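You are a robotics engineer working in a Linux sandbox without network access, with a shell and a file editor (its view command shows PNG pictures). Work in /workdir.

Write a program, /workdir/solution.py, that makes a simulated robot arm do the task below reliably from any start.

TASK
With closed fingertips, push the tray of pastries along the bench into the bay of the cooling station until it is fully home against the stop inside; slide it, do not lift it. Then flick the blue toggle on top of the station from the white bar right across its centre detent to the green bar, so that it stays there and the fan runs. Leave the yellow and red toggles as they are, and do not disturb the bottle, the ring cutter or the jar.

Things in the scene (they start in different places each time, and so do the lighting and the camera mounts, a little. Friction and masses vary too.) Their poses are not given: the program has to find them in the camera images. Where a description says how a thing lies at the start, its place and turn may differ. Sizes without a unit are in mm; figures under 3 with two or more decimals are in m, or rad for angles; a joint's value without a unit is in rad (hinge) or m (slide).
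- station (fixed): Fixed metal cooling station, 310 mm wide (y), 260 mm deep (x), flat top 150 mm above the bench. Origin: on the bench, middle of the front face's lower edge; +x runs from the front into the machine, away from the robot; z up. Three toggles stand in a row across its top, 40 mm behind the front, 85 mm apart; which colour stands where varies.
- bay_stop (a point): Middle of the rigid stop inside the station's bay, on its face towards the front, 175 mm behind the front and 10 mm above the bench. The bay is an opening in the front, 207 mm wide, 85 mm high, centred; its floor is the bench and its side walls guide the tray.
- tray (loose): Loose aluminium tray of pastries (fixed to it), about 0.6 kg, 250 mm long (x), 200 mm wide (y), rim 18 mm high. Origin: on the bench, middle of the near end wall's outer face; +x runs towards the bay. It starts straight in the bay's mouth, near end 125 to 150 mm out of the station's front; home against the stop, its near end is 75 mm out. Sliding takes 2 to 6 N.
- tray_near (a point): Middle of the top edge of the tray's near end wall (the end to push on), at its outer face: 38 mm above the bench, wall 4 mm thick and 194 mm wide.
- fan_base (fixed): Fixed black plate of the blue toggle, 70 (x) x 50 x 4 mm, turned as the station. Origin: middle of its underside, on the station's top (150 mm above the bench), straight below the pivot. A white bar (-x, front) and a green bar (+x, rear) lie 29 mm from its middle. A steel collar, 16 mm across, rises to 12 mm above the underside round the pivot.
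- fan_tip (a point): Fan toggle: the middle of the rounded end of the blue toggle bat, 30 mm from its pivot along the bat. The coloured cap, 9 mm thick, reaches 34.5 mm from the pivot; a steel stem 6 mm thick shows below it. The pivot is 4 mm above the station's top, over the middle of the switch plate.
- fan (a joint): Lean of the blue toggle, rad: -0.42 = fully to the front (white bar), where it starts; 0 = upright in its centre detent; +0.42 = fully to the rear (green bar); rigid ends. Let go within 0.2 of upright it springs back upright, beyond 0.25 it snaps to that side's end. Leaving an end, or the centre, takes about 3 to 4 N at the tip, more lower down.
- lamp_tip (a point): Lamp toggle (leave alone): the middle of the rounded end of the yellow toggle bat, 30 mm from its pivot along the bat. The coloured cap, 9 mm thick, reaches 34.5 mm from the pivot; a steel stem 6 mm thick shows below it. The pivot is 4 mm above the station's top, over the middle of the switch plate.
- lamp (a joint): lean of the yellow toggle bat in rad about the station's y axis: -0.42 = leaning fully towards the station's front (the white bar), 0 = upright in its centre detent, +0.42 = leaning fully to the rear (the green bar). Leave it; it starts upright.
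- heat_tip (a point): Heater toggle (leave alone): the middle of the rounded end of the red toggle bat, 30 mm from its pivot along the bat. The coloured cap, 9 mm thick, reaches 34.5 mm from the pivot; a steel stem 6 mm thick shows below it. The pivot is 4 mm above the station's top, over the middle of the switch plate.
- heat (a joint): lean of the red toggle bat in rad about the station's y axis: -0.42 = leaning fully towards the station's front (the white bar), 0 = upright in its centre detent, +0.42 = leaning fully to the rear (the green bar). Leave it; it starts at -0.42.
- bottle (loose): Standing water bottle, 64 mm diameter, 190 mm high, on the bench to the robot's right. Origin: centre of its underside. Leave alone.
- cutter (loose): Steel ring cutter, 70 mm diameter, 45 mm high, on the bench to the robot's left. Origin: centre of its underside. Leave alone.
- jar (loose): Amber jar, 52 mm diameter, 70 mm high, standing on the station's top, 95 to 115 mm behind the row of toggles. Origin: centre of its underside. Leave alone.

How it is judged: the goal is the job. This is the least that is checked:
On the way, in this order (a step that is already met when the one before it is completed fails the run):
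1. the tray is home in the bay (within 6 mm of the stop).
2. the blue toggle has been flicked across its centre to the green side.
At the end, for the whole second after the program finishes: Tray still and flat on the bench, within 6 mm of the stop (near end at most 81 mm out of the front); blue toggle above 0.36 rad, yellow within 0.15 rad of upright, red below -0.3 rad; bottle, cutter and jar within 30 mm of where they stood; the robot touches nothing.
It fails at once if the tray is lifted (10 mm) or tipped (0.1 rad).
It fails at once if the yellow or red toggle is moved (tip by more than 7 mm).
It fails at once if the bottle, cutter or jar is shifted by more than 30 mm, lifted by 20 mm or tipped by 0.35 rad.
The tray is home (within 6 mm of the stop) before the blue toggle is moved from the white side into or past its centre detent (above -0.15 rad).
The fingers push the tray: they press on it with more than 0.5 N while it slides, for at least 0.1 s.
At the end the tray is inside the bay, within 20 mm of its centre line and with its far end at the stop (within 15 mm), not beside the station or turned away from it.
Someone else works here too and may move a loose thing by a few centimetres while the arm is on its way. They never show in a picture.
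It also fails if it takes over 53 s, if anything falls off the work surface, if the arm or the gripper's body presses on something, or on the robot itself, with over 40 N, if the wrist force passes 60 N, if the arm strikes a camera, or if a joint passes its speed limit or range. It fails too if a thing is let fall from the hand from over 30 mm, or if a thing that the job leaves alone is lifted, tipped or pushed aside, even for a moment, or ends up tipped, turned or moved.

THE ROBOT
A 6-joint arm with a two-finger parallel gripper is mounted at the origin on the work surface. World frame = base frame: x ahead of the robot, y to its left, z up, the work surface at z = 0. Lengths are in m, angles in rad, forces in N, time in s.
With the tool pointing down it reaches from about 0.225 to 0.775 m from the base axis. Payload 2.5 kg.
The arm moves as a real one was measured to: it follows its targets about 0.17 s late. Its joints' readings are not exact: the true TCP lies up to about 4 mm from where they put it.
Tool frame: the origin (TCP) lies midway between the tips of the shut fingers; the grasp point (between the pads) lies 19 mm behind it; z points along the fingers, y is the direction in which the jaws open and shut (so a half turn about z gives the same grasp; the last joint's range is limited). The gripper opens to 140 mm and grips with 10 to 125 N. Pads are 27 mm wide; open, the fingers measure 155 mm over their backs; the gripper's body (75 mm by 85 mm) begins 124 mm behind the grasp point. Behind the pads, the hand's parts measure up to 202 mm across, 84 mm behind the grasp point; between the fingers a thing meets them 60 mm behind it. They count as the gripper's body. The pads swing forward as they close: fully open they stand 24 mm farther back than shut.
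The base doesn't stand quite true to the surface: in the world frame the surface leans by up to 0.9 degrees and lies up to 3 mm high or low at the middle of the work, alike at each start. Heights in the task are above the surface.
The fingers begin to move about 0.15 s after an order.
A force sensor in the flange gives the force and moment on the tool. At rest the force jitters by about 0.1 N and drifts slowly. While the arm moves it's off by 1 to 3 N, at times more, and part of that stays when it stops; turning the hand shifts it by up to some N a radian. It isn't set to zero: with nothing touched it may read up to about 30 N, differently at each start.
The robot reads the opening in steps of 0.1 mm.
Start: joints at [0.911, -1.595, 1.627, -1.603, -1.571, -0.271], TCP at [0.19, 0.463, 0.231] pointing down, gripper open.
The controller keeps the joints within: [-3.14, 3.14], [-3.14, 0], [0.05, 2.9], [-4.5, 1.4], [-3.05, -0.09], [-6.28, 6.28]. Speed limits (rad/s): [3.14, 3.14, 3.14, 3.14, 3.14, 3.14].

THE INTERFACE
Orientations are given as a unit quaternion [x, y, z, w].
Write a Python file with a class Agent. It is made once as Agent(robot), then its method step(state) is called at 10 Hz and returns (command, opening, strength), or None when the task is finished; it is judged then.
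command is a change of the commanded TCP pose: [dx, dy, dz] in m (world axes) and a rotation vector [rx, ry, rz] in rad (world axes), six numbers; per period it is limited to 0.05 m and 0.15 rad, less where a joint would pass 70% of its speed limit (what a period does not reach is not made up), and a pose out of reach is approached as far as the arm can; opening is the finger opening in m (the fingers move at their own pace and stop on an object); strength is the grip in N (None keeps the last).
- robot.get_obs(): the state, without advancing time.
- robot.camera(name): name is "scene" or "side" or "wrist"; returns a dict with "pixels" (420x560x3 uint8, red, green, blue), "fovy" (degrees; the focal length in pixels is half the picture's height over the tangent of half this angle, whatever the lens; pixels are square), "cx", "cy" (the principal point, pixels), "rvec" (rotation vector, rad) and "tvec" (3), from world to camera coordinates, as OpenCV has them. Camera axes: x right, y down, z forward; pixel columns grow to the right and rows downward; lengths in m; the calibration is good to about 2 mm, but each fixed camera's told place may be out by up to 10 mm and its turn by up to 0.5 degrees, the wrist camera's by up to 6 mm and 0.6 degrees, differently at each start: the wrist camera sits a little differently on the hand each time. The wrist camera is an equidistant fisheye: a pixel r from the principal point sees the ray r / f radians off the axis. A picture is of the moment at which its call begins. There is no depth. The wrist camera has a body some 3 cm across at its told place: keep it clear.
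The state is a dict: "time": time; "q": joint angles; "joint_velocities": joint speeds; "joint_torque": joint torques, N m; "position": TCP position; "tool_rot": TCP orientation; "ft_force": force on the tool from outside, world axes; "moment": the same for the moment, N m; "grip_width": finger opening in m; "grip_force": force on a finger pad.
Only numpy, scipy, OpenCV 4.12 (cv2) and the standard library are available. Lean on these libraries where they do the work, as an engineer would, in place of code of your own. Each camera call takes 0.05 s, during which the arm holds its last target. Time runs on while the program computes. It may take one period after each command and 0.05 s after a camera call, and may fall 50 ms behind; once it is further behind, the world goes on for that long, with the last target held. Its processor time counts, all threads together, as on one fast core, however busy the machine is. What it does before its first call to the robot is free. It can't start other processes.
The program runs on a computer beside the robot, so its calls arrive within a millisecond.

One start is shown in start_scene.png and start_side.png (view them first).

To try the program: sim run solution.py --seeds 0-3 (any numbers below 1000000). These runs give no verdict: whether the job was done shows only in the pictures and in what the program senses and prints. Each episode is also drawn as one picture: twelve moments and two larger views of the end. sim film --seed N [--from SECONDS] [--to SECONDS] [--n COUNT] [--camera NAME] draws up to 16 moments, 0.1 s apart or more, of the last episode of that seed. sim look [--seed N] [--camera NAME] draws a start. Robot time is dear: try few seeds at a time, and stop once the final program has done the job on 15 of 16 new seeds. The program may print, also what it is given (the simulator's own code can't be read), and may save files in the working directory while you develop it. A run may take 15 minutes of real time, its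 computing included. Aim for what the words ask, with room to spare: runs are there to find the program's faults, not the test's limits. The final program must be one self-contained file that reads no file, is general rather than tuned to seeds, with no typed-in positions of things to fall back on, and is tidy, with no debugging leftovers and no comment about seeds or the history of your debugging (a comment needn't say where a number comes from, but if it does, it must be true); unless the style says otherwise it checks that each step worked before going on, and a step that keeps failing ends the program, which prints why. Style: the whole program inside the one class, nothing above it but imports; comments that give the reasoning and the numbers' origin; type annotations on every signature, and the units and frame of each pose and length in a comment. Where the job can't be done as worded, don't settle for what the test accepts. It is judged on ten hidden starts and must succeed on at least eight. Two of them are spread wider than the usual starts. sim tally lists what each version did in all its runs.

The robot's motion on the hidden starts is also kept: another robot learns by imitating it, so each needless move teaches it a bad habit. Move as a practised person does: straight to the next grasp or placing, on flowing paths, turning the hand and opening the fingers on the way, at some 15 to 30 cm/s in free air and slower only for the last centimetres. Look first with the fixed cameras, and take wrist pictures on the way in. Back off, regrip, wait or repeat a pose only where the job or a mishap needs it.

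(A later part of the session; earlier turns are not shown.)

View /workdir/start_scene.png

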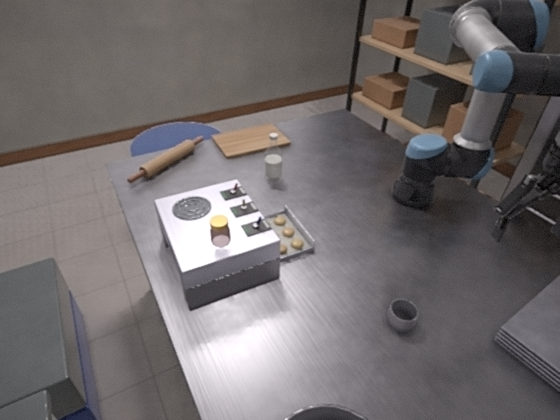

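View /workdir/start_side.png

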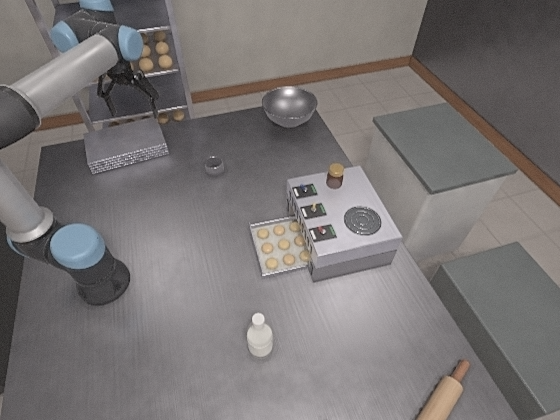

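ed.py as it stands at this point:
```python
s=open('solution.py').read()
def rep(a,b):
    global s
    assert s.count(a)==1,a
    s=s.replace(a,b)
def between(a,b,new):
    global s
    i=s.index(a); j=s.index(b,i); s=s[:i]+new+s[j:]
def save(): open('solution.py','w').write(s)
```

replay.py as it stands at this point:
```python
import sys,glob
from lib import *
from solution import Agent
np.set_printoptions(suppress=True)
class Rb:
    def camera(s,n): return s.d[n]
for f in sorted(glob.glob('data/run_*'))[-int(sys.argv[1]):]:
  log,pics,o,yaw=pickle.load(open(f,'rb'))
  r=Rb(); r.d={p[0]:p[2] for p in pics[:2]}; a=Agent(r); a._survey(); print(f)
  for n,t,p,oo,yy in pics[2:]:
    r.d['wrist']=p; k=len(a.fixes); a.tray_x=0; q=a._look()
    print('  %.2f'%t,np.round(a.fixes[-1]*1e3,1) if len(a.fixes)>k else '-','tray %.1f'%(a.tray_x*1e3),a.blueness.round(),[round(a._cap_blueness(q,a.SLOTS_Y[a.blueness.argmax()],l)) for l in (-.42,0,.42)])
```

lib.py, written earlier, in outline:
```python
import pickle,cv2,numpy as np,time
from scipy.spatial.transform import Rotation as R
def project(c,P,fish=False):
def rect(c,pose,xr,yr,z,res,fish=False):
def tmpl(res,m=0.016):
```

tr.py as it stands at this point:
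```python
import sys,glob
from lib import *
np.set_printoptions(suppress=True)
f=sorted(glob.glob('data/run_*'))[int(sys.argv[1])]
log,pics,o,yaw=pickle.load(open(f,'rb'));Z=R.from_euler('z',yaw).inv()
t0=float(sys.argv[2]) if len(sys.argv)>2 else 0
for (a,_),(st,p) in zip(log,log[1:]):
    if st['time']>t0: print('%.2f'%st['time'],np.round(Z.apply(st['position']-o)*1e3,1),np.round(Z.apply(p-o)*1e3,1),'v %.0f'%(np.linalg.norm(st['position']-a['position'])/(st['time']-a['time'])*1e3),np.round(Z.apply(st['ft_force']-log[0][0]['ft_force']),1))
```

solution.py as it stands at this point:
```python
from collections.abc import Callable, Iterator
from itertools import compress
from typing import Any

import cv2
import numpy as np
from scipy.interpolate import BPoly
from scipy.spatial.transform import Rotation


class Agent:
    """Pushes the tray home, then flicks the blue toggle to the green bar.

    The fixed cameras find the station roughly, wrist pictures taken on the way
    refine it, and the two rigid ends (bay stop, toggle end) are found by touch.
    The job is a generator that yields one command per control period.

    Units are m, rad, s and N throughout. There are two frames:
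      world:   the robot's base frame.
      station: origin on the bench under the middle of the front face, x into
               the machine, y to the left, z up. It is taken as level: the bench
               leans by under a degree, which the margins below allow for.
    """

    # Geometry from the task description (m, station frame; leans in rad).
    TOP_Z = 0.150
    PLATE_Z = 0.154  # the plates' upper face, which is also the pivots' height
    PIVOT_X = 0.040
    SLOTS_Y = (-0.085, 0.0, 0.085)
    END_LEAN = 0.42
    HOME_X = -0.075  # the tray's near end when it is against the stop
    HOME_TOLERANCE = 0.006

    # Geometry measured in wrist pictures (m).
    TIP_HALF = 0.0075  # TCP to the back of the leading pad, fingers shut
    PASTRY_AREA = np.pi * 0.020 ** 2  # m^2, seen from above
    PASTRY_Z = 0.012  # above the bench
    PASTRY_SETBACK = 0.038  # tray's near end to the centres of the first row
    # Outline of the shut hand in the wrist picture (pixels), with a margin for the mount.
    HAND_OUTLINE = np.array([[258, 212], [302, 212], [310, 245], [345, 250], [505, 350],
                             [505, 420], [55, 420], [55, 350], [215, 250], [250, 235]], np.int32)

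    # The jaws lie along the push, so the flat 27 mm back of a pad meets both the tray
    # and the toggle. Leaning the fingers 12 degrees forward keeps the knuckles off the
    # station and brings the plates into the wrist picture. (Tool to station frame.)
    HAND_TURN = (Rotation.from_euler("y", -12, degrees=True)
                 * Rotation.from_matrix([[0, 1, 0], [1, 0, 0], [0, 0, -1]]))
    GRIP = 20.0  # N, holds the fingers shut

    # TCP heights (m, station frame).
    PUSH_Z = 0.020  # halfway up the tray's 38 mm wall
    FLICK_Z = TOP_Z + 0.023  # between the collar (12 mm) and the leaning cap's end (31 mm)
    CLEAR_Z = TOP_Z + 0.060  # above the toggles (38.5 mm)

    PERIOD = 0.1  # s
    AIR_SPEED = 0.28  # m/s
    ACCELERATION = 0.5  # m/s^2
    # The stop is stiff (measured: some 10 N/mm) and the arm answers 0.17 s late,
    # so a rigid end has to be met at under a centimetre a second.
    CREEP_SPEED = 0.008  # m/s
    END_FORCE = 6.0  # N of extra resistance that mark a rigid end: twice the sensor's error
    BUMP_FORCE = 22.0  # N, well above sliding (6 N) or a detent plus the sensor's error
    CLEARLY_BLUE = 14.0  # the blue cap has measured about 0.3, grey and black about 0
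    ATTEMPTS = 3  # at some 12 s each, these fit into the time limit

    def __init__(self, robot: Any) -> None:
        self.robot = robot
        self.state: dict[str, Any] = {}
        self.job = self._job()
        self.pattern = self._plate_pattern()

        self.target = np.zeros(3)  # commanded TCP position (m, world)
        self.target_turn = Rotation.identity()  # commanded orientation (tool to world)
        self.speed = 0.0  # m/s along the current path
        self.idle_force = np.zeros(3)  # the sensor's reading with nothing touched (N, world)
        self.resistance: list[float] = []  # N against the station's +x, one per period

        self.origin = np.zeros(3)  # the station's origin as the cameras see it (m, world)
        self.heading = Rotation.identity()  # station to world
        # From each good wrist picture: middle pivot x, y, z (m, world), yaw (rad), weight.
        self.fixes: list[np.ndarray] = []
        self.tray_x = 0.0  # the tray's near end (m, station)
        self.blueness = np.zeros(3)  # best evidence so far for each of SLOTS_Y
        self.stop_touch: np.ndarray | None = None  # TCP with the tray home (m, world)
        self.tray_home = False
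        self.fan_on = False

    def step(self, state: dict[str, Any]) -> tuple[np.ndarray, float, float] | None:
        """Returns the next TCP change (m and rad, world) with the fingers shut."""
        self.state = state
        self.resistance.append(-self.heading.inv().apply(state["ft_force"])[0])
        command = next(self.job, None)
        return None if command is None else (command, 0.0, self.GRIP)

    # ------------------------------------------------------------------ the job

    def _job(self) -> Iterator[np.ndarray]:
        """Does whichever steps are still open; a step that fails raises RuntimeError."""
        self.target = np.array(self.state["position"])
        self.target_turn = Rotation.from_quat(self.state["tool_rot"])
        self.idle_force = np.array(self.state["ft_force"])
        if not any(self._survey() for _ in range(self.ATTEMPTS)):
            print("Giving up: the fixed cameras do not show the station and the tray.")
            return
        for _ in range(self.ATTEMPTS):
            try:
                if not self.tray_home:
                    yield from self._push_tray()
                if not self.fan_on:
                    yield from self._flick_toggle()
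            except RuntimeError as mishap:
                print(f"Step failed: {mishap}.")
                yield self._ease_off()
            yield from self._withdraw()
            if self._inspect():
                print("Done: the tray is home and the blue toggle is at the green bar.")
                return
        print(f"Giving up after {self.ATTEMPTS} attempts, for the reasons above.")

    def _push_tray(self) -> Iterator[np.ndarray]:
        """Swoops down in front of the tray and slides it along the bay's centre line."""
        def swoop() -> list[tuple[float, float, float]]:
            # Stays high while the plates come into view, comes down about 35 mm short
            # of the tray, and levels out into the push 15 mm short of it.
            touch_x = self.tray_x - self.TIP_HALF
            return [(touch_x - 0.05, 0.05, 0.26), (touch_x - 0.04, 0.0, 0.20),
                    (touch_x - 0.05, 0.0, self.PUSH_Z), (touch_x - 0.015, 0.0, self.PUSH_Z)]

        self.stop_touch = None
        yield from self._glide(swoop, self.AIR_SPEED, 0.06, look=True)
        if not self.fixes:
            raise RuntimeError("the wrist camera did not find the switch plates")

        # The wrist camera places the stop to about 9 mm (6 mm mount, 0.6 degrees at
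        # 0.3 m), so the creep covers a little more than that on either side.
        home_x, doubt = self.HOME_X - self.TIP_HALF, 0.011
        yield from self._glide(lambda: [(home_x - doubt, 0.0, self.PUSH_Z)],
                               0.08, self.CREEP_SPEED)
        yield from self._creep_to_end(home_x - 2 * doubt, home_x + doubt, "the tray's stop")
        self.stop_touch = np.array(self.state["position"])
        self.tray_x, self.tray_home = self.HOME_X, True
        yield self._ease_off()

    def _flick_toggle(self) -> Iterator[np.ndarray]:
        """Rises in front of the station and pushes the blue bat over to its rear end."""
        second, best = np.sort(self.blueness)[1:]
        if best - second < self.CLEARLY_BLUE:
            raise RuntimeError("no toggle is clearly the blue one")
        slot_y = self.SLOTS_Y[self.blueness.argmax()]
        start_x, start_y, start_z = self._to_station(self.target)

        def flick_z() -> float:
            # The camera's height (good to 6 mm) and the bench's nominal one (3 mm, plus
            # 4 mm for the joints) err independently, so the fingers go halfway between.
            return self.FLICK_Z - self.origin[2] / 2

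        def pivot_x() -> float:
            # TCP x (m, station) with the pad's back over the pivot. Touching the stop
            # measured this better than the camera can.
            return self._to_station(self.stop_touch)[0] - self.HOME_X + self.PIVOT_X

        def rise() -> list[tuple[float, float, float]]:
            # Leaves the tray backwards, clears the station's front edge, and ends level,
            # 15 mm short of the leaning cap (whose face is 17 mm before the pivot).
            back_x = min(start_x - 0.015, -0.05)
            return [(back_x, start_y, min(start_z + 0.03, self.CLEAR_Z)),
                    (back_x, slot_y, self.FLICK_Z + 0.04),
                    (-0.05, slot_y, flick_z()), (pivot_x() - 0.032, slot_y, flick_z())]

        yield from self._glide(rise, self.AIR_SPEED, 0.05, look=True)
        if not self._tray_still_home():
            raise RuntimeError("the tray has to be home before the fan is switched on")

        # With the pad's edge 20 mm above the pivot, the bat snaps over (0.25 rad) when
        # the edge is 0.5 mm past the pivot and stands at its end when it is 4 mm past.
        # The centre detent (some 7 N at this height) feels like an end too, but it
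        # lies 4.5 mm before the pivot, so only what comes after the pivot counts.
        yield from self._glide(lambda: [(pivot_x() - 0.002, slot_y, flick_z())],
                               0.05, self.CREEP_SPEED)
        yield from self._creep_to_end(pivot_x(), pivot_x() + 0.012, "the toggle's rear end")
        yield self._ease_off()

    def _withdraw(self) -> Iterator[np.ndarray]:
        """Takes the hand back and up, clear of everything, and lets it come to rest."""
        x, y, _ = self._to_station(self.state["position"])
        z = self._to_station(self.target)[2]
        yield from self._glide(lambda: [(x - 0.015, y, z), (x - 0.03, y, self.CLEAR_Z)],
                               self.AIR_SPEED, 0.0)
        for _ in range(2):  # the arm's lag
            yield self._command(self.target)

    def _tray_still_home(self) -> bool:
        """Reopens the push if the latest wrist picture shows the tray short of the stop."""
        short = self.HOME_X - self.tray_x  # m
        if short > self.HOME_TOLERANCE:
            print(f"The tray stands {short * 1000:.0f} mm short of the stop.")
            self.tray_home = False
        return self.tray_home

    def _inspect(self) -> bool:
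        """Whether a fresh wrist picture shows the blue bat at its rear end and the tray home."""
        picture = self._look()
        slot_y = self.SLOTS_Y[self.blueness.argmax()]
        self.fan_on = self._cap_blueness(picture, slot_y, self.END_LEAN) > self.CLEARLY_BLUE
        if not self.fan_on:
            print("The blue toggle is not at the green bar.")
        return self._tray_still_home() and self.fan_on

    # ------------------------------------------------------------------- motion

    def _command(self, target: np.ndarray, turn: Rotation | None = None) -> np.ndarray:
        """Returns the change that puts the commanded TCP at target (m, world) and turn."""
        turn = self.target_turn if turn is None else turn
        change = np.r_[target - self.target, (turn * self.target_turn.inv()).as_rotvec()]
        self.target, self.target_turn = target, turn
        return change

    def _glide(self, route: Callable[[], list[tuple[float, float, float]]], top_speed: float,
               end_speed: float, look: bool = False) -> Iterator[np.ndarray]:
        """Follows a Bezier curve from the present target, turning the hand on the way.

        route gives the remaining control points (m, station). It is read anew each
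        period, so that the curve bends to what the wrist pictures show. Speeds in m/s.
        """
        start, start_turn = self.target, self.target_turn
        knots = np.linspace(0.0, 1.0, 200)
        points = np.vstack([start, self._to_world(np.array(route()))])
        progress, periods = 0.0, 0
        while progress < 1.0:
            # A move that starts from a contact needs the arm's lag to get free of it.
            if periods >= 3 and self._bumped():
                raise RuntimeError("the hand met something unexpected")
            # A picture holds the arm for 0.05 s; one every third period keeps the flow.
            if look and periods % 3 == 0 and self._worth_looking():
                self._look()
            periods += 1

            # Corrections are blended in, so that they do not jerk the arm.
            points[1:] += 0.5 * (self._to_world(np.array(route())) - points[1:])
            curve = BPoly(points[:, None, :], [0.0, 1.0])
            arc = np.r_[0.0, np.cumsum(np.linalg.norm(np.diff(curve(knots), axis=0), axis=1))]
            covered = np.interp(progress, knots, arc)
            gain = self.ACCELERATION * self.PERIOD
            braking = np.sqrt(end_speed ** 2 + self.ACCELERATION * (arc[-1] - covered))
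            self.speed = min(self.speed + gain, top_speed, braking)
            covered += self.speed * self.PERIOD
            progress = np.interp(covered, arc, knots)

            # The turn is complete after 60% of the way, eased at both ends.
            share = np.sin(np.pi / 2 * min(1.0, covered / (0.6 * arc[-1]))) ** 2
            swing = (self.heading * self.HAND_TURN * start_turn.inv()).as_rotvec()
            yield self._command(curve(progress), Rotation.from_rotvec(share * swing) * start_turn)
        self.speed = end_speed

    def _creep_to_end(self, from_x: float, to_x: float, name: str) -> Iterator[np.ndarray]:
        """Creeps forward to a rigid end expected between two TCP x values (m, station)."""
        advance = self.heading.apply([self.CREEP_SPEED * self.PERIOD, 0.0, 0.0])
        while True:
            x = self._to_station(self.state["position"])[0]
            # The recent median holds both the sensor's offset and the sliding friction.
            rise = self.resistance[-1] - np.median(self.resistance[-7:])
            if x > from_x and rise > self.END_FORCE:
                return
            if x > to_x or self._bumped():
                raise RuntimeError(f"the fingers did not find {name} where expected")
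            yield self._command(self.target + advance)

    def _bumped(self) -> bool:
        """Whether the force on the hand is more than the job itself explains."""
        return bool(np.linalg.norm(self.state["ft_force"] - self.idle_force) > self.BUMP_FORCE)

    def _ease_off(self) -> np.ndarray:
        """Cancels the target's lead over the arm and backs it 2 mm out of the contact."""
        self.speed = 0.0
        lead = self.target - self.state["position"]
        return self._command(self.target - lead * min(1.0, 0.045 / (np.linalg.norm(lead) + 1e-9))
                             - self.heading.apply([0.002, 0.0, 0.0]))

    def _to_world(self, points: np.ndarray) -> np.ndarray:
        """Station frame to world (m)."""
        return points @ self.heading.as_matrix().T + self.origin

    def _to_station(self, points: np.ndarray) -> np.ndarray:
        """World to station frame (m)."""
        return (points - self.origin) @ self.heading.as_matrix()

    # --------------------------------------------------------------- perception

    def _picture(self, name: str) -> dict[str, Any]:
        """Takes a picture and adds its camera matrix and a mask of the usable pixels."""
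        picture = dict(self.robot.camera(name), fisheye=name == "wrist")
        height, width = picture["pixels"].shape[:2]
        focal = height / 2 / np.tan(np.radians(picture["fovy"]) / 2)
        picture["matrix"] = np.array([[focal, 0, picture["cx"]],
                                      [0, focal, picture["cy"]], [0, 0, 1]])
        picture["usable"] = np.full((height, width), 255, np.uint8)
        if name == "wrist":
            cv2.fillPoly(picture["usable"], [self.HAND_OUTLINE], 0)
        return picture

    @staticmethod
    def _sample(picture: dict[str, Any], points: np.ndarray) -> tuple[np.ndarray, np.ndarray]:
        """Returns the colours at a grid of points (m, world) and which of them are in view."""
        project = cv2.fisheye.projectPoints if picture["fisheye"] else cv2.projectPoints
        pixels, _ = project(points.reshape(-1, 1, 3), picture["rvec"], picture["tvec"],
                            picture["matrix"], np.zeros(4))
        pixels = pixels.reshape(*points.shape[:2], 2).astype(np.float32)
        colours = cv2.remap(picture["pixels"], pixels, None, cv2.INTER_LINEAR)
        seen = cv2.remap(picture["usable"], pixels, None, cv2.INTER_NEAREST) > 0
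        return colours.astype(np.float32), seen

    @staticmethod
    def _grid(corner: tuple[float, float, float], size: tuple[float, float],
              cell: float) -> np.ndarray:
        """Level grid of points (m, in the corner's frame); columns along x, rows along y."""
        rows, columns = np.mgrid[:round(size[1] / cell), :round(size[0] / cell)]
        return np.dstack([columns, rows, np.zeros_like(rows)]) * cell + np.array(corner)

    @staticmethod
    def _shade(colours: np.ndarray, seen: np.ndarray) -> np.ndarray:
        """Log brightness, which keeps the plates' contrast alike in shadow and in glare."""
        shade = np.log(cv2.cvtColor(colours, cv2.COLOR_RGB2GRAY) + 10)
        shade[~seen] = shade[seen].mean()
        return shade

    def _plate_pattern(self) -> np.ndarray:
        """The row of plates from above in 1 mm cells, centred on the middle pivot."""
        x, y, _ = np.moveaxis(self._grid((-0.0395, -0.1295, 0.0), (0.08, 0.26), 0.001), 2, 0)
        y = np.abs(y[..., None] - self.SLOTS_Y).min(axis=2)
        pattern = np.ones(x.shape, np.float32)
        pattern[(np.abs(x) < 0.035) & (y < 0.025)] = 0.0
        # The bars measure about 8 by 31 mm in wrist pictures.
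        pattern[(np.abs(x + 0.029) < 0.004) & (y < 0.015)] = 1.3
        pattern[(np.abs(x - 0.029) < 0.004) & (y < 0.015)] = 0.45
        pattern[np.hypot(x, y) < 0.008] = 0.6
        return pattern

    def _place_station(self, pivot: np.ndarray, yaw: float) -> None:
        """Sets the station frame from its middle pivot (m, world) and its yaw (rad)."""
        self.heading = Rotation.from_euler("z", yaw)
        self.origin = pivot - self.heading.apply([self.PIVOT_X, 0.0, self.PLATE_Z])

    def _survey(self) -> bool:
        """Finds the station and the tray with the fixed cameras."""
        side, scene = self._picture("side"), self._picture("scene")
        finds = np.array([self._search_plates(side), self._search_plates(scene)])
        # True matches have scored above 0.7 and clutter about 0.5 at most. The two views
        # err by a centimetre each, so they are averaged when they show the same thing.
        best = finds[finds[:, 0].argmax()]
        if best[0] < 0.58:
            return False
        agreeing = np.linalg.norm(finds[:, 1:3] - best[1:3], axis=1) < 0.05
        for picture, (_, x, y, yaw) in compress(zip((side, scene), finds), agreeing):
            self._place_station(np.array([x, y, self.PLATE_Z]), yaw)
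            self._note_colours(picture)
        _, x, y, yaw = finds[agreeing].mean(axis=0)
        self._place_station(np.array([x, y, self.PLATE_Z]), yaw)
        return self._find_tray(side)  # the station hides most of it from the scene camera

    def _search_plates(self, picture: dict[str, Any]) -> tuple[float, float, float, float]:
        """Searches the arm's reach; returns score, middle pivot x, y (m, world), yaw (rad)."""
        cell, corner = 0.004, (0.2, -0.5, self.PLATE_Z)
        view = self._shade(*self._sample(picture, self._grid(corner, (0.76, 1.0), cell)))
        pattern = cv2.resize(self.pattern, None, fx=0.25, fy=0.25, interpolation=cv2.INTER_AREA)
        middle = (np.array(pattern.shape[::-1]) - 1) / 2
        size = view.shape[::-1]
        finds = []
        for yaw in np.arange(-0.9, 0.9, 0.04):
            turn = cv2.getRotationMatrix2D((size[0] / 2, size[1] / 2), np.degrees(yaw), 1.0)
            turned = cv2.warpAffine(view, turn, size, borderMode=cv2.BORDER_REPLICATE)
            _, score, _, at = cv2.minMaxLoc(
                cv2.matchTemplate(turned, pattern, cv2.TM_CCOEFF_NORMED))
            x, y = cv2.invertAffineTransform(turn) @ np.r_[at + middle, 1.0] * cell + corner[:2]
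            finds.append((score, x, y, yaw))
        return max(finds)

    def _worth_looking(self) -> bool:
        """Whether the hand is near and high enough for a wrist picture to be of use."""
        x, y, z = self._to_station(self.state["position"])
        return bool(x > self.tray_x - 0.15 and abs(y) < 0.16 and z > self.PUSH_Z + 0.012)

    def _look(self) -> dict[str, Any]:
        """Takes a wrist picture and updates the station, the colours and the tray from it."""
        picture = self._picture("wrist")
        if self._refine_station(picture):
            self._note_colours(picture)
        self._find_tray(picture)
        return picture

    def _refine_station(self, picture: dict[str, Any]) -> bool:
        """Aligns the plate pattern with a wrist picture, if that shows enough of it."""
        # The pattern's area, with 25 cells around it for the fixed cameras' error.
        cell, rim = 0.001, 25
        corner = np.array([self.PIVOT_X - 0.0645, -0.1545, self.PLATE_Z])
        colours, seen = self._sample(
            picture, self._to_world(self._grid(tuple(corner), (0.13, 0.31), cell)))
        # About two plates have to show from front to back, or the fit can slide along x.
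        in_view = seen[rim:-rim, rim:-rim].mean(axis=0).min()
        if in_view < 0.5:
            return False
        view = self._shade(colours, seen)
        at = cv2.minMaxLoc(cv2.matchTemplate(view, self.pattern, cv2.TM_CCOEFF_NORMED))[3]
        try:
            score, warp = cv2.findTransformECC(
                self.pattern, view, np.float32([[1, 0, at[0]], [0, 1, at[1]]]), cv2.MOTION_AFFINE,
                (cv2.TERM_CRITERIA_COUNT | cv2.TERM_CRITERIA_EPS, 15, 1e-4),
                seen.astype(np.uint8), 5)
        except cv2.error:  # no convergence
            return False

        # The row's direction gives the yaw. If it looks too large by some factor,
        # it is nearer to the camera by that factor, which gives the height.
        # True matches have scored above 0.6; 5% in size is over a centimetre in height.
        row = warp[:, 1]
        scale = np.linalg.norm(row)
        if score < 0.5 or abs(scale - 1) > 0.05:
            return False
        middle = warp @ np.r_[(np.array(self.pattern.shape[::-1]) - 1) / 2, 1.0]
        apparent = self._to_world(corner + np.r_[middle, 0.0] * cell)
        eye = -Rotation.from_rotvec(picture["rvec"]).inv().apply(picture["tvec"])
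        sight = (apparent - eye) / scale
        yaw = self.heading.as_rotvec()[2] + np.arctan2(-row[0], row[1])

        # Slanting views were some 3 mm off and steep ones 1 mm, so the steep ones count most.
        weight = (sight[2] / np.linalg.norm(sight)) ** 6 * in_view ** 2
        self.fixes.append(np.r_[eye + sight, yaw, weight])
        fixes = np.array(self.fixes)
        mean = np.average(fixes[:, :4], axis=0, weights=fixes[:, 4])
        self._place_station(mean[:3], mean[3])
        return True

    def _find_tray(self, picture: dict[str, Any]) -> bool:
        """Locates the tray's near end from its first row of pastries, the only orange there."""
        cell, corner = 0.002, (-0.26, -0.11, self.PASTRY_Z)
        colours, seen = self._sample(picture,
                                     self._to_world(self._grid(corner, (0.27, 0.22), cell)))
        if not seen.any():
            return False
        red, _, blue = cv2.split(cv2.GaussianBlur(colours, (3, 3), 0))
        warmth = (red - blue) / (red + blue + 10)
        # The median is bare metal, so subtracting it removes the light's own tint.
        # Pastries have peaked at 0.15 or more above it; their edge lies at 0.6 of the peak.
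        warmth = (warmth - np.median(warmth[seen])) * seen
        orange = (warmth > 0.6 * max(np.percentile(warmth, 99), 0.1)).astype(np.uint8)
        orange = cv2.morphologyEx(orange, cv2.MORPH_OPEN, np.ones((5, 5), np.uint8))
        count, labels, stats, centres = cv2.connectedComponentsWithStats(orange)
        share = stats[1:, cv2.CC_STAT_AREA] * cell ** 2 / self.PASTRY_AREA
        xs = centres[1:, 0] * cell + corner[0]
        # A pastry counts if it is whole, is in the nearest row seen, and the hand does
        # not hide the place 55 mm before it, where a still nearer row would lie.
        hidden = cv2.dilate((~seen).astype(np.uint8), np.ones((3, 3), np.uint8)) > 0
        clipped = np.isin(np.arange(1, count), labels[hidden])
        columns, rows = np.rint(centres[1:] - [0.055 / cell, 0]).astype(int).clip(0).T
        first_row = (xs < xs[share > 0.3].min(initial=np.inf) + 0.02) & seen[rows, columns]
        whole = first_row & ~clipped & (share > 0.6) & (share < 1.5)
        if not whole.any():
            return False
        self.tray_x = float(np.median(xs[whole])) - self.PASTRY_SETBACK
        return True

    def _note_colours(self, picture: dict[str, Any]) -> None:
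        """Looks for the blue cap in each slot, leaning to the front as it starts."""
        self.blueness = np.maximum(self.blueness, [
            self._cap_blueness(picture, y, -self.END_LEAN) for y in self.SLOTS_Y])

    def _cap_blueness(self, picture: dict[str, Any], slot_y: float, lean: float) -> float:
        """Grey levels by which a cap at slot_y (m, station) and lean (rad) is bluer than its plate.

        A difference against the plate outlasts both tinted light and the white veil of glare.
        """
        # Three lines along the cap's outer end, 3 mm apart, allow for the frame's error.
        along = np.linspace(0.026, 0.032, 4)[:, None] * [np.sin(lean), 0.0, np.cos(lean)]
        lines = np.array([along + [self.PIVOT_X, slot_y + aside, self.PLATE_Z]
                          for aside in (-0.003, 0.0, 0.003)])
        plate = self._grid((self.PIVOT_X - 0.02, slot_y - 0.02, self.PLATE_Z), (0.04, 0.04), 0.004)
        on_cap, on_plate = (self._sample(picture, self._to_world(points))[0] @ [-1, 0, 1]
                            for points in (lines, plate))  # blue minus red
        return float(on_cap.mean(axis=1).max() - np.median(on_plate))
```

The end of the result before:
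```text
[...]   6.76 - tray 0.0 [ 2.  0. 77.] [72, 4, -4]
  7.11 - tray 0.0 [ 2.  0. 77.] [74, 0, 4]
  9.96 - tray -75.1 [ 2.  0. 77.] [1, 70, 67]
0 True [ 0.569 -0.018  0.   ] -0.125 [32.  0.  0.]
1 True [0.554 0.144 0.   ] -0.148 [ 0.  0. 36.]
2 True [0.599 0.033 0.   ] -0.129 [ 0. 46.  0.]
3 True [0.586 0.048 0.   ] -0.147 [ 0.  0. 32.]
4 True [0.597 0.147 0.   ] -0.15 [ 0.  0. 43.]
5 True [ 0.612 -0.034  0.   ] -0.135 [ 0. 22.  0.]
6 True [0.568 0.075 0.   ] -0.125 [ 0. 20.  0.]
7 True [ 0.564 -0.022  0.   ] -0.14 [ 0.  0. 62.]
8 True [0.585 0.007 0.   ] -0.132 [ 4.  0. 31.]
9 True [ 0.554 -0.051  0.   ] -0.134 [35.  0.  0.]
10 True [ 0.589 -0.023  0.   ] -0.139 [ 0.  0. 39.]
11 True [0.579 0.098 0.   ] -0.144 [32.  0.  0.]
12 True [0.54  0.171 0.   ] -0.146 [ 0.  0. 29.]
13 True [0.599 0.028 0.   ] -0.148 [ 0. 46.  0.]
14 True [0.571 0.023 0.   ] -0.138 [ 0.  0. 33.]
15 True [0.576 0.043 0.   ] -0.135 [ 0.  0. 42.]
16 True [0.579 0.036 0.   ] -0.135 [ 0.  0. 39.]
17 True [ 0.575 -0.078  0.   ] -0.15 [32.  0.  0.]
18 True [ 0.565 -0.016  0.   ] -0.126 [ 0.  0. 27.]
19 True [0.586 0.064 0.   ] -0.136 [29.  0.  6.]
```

```bash
cd /workdir; python - <<'E'
from ed import *
between("        # The row's direction gives the yaw.","        middle = warp @",'''        # The row's direction gives the yaw. If it looks too large by some factor,
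        # it is nearer to the camera by that factor, which gives the height.
        across, row = warp[:, 0], warp[:, 1]
        scale = np.linalg.norm(row)
        # True matches have scored above 0.6; 5% in size is over a centimetre in height;
        # and plates stretched front to back have been matched to the wrong edges.
        if score < 0.5 or abs(scale - 1) > 0.05 or abs(np.linalg.norm(across) - 1) > 0.12:
            return False
''')
rep("    CLEARLY_BLUE = 14.0  # the blue cap has measured about 0.3, grey and black about 0\n","    CLEARLY_BLUE = 17.0  # grey levels; the blue cap has measured 20 to 85, the rest about 10\n")
save()
E
python replay.py 11 | awk '/data/{print} /\] tray/{print $1,$2,$3,$4,$5,$6,$7}' | tr '\n' ';' | sed 's/data/\n/g' | cut -c1-420
cat solution.py wrap.txt > mis.py; cat >> mis.py <<'E'
_B2=Agent
class Agent(_B2):
    once=True
    def _find_tray(s,p):
        r=super()._find_tray(p)
        if r and s.state['position'][2]>.15 and s.state['time']<4: s.tray_x+=.035
        return r
    def _creep_to_end(s,a,b,n):
        if s.once:
            s.once=False
            for i in range(3): yield s._command(s.target)
            return
        yield from super()._creep_to_end(a,b,n)
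E
sim run mis.py --seeds 5 | cut -c1-150; python tr.py -1 | sed -n 18,40p
```

```text

/run_1799219155945.pkl;1.60 [ 615.6 -22.6 150.7 -189.7 12.3];1.95 [ 617.2 -22.8 150.9 -188.6 26.2];2.30 [ 617.2 -22.4 152.7 -186.1 27.5];7.10 [ 616.1 -21.7 154.1 -189. 138.4];7.45 [ 616. -21.7 154.5 -189.4 163.5];7.80 [ 616. -21.7 154.9 -191. 278.1];8.15 [ 616.2 -21.8 155.8 -191.5 296.9];8.50 [ 616.8 -22.1 155.2 -191.1 253.8];10.35 [ 616.1 -21.9 156.5 -192.4 403.7];11.10 [ 616. -21.8 156.5 -191.8 353.9];11.45 [ 615.9
/run_1799219304861.pkl;1.67 [ 615.6 -22.6 150.7 -189.3 12.3];2.02 [ 617.1 -22.8 150.9 -188.5 26.3];2.37 [ 617.1 -22.3 152.8 -186. 27.5];6.32 [ 618. -22.5 154.6 -189.8 26.6];6.67 [ 616.7 -22.2 155.4 -189.3 155.;7.02 [ 616.7 -22.1 155.2 -191.6 294.9];9.87 [ 616.3 -22. 155.6 -192. 422.6];
/run_1799219305084.pkl;1.66 [584.1 152.2 149.7 183.5 32.6] tray;2.01 [583.1 152.5 151.8 182.4 26.1] tray;6.76 [582. 152.5 153.8 185.4 12.5] tray;
/run_1799219310136.pkl;1.66 [620.9 51.7 152.9 35.4 16. ];2.01 [624.7 51.1 151.1 37.4 28.4] tray;2.36 [623.5 51.7 154.4 31.6 19.6] tray;4.66 [621.3 51.6 154.6 35. 96.5] tray;4.66 [621.3 51.6 154.7 35.1 96.2] tray;5.06 [621.1 51.8 154.6 34.3 97.8] tray;5.41 [621.2 51.8 154.7 37.5 61.1] tray;5.76 [623.9 51.5 154.6 32.9 11.1] tray;9.96 [623.4 51.6 155. 44.4 12.4] tray;
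/run_1799219311266.pkl;1.67 [ 630.6 8.7 152.1 -172.1 18.4];2.02 [ 634.7 7.2 149.4 -170.4 27.;2.37 [ 632.8 8.8 151.9 -175. 20.9];6.17 [ 632.3 9.8 154. -179.1 20.8];6.52 [ 632. 10.4 154.2 -176.2 87.8];6.87 [ 631.7 10.8 154.6 -173.3 140.;
/run_1799219433013.pkl;1.67 [ 647.9 23.9 153.4 -108.2 15.4];2.02 [ 647.8 24.8 155.1 -104.3 26.5];2.37 [ 646.6 25.1 157.3 -113.4 18.5];5.97 [ 646.3 25. 157.4 -110. 20.9];6.32 [ 646.1 25.8 157.1 -104.7 87.;6.67 [ 645.6 26.2 157.6 -100.6 139.8];
/run_1799219433449.pkl;1.07 [ 576.8 162.2 153.8 -129.8 39.;1.43 [ 577.7 162.1 153.5 -132.9 37.8];1.77 [ 579.4 162. 153.8 -132.8 28.5];6.42 [ 579.1 162.8 156.4 -132.7 12.;
/run_1799219438342.pkl;1.96 [605.1 26.3 154.7 136.3 18.6] tray;2.31 [610.3 25.2 151.8 127. 26.2] tray;6.76 [608.5 25.3 154.8 133.4 12.3] tray;
/run_1799219449796.pkl;1.66 [608.2 25.3 157.1 -58.3 14.9] tray;2.01 [612.3 24. 154.3 -63.6 26. ];2.36 [610.8 24.7 156.8 -61.9 21.1] tray;6.56 [609.7 25.2 157.9 -58.8 12.6] tray;
/run_1799219450295.pkl;1.96 [610.9 -74.7 156.7 -53.5 10. ];2.31 [613.5 -75.2 155.7 -63.5 22.4] tray;2.66 [611.9 -74.5 158.5 -60.6 18.9] tray;6.86 [612. -73.6 158.5 -65.6 29.1] tray;7.21 [611.2 -73.1 160.1 -60.9 157.4] tray;7.56 [612.1 -73. 159.4 -61.9 289.6] tray;10.61 [612. -72.1 159.7 -61.8 429.3] tray;
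/run_1799219455327.pkl;1.66 [ 599.4 -40.5 155.8 -167.4 11.5];2.01 [ 601.1 -41.1 155.1 -178.5 20.6];2.36 [ 602.3 -40.7 155.2 -181.9 26.2];6.41 [ 602. -38.9 158.7 -179.7 11.9];
seed 5: ran (15.65 s)
  peaks (forces smoothed over 0.04 s; joint_speed as a share of its limit): {'wrist_N': 19.91, 'joint_speed': 0.31}
  printed:
    survey [596.9 147.3   0. ] yaw -0.060 tray -114.5
    look t=1.60 tcp [-216.   58.  210.] fix 1 [638.5, 150.0, 147.6, -91.0, 38.3] yaw -0.091 tray -115.2 [ 1.5   0.   63.75] cpu 0.022
    look t=1.95 tcp [-179.   20.  148.] fix 1 [640.2, 150.1, 147.9, -86.2, 33.2] yaw -0.089 tray -150.1 [ 1.5   0.   66.25] cpu 0.015
    look t=2.30 tcp [-182.    5.   78.] fix 0  yaw -0.089 tray -149.9 [ 1.5   0.   66.25] cpu 0.004
    ease t=4.15 [-93.7   0.   20. ] stop err -11.2
    look t=4.85 tcp [-101.   21.   77.] fix 1 [635.9, 151.2, 151.8, -96.6, 11.2] yaw -0.090 tray -82.8 [ 1.5  0.  75. ] cpu 0.011
    look t=5.20 tcp [-87.  56. 144.] fix 0  yaw -0.090 tray -82.8 [ 1.5  0.  75. ] cpu 0.008
    look t=5.55 tcp [-49.  81. 176.] fix 0  yaw -0.090 tray -82.8 [ 1.5  0.  75. ] cpu 0.005
    The tray stands 8 mm short of the stop.
    Step failed: the tray has to be home before the fan is switched on.
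    ease t=5.80 [-22.5  84.6 176.6] past pivot -44.3
    look t=6.70 tcp [-46.  85. 210.] fix 0  yaw -0.090 tray -82.8 [ 1.5  0.  75. ] cpu 0.006
    The blue toggle is not at the green bar.
    The tray stands 8 mm short of the stop.
    leans [71.25, -0.75, 7.5]
    look t=6.70 tcp [-46.  85. 210.] fix 0  yaw -0.090 tray -82.8 [ 1.5  0.  75. ] cpu 0.009
    look t=7.10 tcp [-56.  81. 214.] fix 0  yaw -0.090 tray -82.8 [ 1.5  0.  75. ] cpu 0.010
    look t=7.45 tcp [-97.  56. 221.] fix 0  yaw -0.090 tray -83.4 [ 1.5  0.  75. ] cpu 0.004
    look t=7.80 tcp [-125.   20.  162.] fix 1 [637.1, 151.2, 150.0, -95.7, 57.7] yaw -0.092 tray -82.4 [ 1.5  0.  77. ] cpu 0.011
    look t=8.15 tcp [-127.    5.   89.] fix 1 [638.7, 150.5, 149.9, -91.8, 16.8] yaw -0.092 tray -82.1 [ 1.5  0.  77. ] cpu 0.013
    look t=8.50 tcp [-118.    1.   38.] fix 0  yaw -0.092 tray -82.0 [ 1.5  0.  77. ] cpu 0.007
    ease t=10.15 [-84.8  -0.1  19.9] stop err -2.3
    look t=10.85 tcp [-93.  21.  77.] fix 1 [635.1, 151.4, 152.4, -97.4, 12.2] yaw -0.093 tray -75.3 [ 1.5  0.  77. ] cpu 0.015
    look t=11.20 tcp [-80.  57. 144.] fix 0  yaw -0.093 tray -75.3 [ 1.5  0.  77. ] cpu 0.008
    look t=11.55 tcp [-41.  81. 176.] fix 0  yaw -0.093 tray -75.3 [ 1.5  0.  77. ] cpu 0.008
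    ease t=13.40 [ 33.6  85.1 175.1] past pivot 3.2
    look t=14.30 tcp [  4.  85. 209.] fix 0  yaw -0.093 tray -76.1 [ 1.5  0.  77. ] cpu 0.008
    leans [0.5, 72.5, 69.75]
    Done: the tray is home and the blue toggle is at the green bar.
seed 5 drawn, picture: /workdir/pics/film_33_5.png
1 run
1.95 [-177.6   18.7  146.5] [-180.     4.    85.6] v 262 [-1.6 -1.   0.7]
2.10 [-170.5   10.1  115.1] [-184.9    1.4   65.6] v 222 [ 0.6 -1.1  1.1]
2.20 [-175.     6.3   96.5] [-185.5   -0.1   48.4] v 196 [-1.6  0.1 -0.4]
2.30 [-180.6    3.3   76.9] [-183.2   -1.    34.1] v 206 [-1.3 -1.4  0.6]
2.45 [-184.2    0.6   53.8] [-178.6   -1.3   23.3] v 157 [-1.6 -1.   0.7]
2.55 [-183.2   -0.3   41.6] [-171.4   -1.3   18.5] v 123 [-1.8 -0.7 -0.1]
2.65 [-180.1   -0.9   30.4] [-170.7   -1.3   18.4] v 116 [-1.3 -1.2  0.1]
2.75 [-175.3   -1.2   23. ] [-162.7   -1.3   18.4] v 88 [-1.3 -0.6 -0.9]
2.85 [-171.8   -1.3   19.8] [-154.7   -1.3   18.4] v 48 [-1.8 -0.3 -0.1]
2.95 [-166.1   -1.3   18.9] [-146.7   -1.2   18.4] v 57 [-0.9 -0.2 -0.2]
3.05 [-158.9   -1.2   18.6] [-138.7   -1.2   18.4] v 72 [-1.7 -1.  -0.5]
3.15 [-151.3   -1.2   18.5] [-130.7   -1.2   18.4] v 76 [-2.4 -1.2  0.6]
3.25 [-143.4   -1.1   18.5] [-122.7   -1.1   18.4] v 80 [-3.5 -0.4  1.7]
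3.35 [-135.4   -1.1   18.5] [-114.7   -1.1   18.4] v 80 [-3.  -0.5  1.8]
3.45 [-127.4   -1.1   18.5] [-106.7   -1.1   18.4] v 80 [-3.7 -1.4  1.1]
3.55 [-119.4   -1.1   18.5] [-98.7  -1.   18.4] v 80 [-2.8 -1.6  1.1]
3.65 [-111.4   -1.    18.5] [-92.9  -1.   18.4] v 80 [-3.3  0.1  0.3]
3.75 [-103.5   -1.    18.5] [-92.1  -1.   18.4] v 78 [-2.9 -1.2  1. ]
3.85 [-97.2  -1.   18.5] [-92.1  -1.   18.4] v 64 [-2.7 -1.7  0.7]
3.95 [-93.9  -1.   18.4] [-92.1  -1.   18.4] v 33 [-3.4 -0.8  1. ]
4.05 [-92.7  -1.   18.4] [-92.1  -1.   18.4] v 12 [-2.7 -0.9  1.6]
4.15 [-92.4  -1.   18.4] [-94.4  -1.   18.4] v 4 [-3.  -1.3  1.4]
4.25 [-92.4  -1.   18.4] [-96.2  -0.5  23. ] v 1 [-1.9 -0.4  0.4]
```

```bash
cd /workdir; python - <<'E'
from ed import *
between("        # The pattern's area, with 25","        # About two plates",'''        # The pattern's area with a rim for the fixed cameras' error: 38 mm, which is
        # under half the plates' pitch, so that no plate is taken for its neighbour.
        cell, rim = 0.001, 38
        size = np.array(self.pattern.shape[::-1])  # cells along x, y
        corner = np.r_[[self.PIVOT_X, 0.0] - ((size - 1) / 2 + rim) * cell, self.PLATE_Z]
        colours, seen = self._sample(
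            picture, self._to_world(self._grid(corner, (size + 2 * rim) * cell, cell)))
''')
rep("np.r_[(np.array(self.pattern.shape[::-1]) - 1) / 2, 1.0]\n        apparent","np.r_[(size - 1) / 2, 1.0]\n        apparent")
rep('''    def _grid(corner: tuple[float, float, float], size: tuple[float, float],
              cell: float) -> np.ndarray:''','''    def _grid(corner: ArrayLike, size: ArrayLike, cell: float) -> np.ndarray:''')
rep("import numpy as np\n","import numpy as np\nfrom numpy.typing import ArrayLike\n")
rep('''            covered += self.speed * self.PERIOD
''','''            covered += self.speed * self.PERIOD
            if arc[-1] - covered < self.speed * self.PERIOD / 2:
                covered = arc[-1]  # a tiny last step would put a hitch before the next move
''')
save()
E
cat > stress.py <<'E'
import glob
from lib import *
from solution import Agent
class Rb:
    def camera(s,n): return s.d[n]
rng=np.random.default_rng(0)
for f in sorted(glob.glob('data/run_*')):
  log,pics,o,yaw=pickle.load(open(f,'rb')); res=[];tm=0
  for k in range(12):
    r=Rb(); a=Agent(r); ang=k*np.pi/6
    a.origin=np.r_[o[:2]+.028*np.array([np.cos(ang),np.sin(ang)]),0]; a.heading=R.from_euler('z',yaw+rng.uniform(-.045,.045))
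    for n,t,p,_,_ in pics[2:]:
        if t>3.2: break
        r.d={'wrist':p}; t0=time.process_time(); a._look(); tm=max(tm,time.process_time()-t0)
    res.append((len(a.fixes),np.linalg.norm(a.origin-o)*1e3))
  res=np.array(res); print(res[:,0].astype(int),res[:,1].round().astype(int),round(tm,3))
E
python stress.py
```

```text
[3 3 3 3 3 3 3 2 2 3 3 3] [5 5 5 5 5 5 5 5 5 5 5 5] 0.024
[3 3 3 3 3 3 3 2 2 3 3 3] [4 4 4 4 4 4 4 3 3 4 4 4] 0.019
[2 2 2 2 2 2 2 2 2 2 2 2] [0 0 0 0 0 0 0 0 1 0 0 0] 0.017
[3 3 3 3 3 3 3 2 2 2 3 3] [3 3 3 3 3 3 3 4 4 4 3 3] 0.023
[3 3 3 3 3 3 3 2 2 3 3 3] [0 0 0 0 0 0 1 1 1 1 0 0] 0.024
[3 3 3 3 3 3 3 3 3 3 3 3] [2 2 2 2 2 2 2 2 2 2 2 2] 0.02
[3 3 3 3 3 3 3 3 3 3 3 3] [1 1 0 1 1 1 1 1 1 1 1 0] 0.022
[3 3 2 3 2 2 1 1 1 1 1 2] [1 1 2 1 2 3 4 4 4 4 5 2] 0.025
[3 3 3 3 3 3 2 2 2 2 2 3] [0 0 0 0 0 1 1 1 1 1 1 0] 0.022
[3 3 3 3 3 3 2 2 2 2 2 3] [3 3 3 3 3 3 3 3 3 3 3 3] 0.024
[3 3 3 3 3 2 2 2 2 2 2 3] [1 1 1 1 1 1 1 1 1 1 1 1] 0.027
[2 2 2 2 2 2 2 2 2 2 2 2] [2 2 1 2 2 2 2 2 2 2 2 2] 0.026
```

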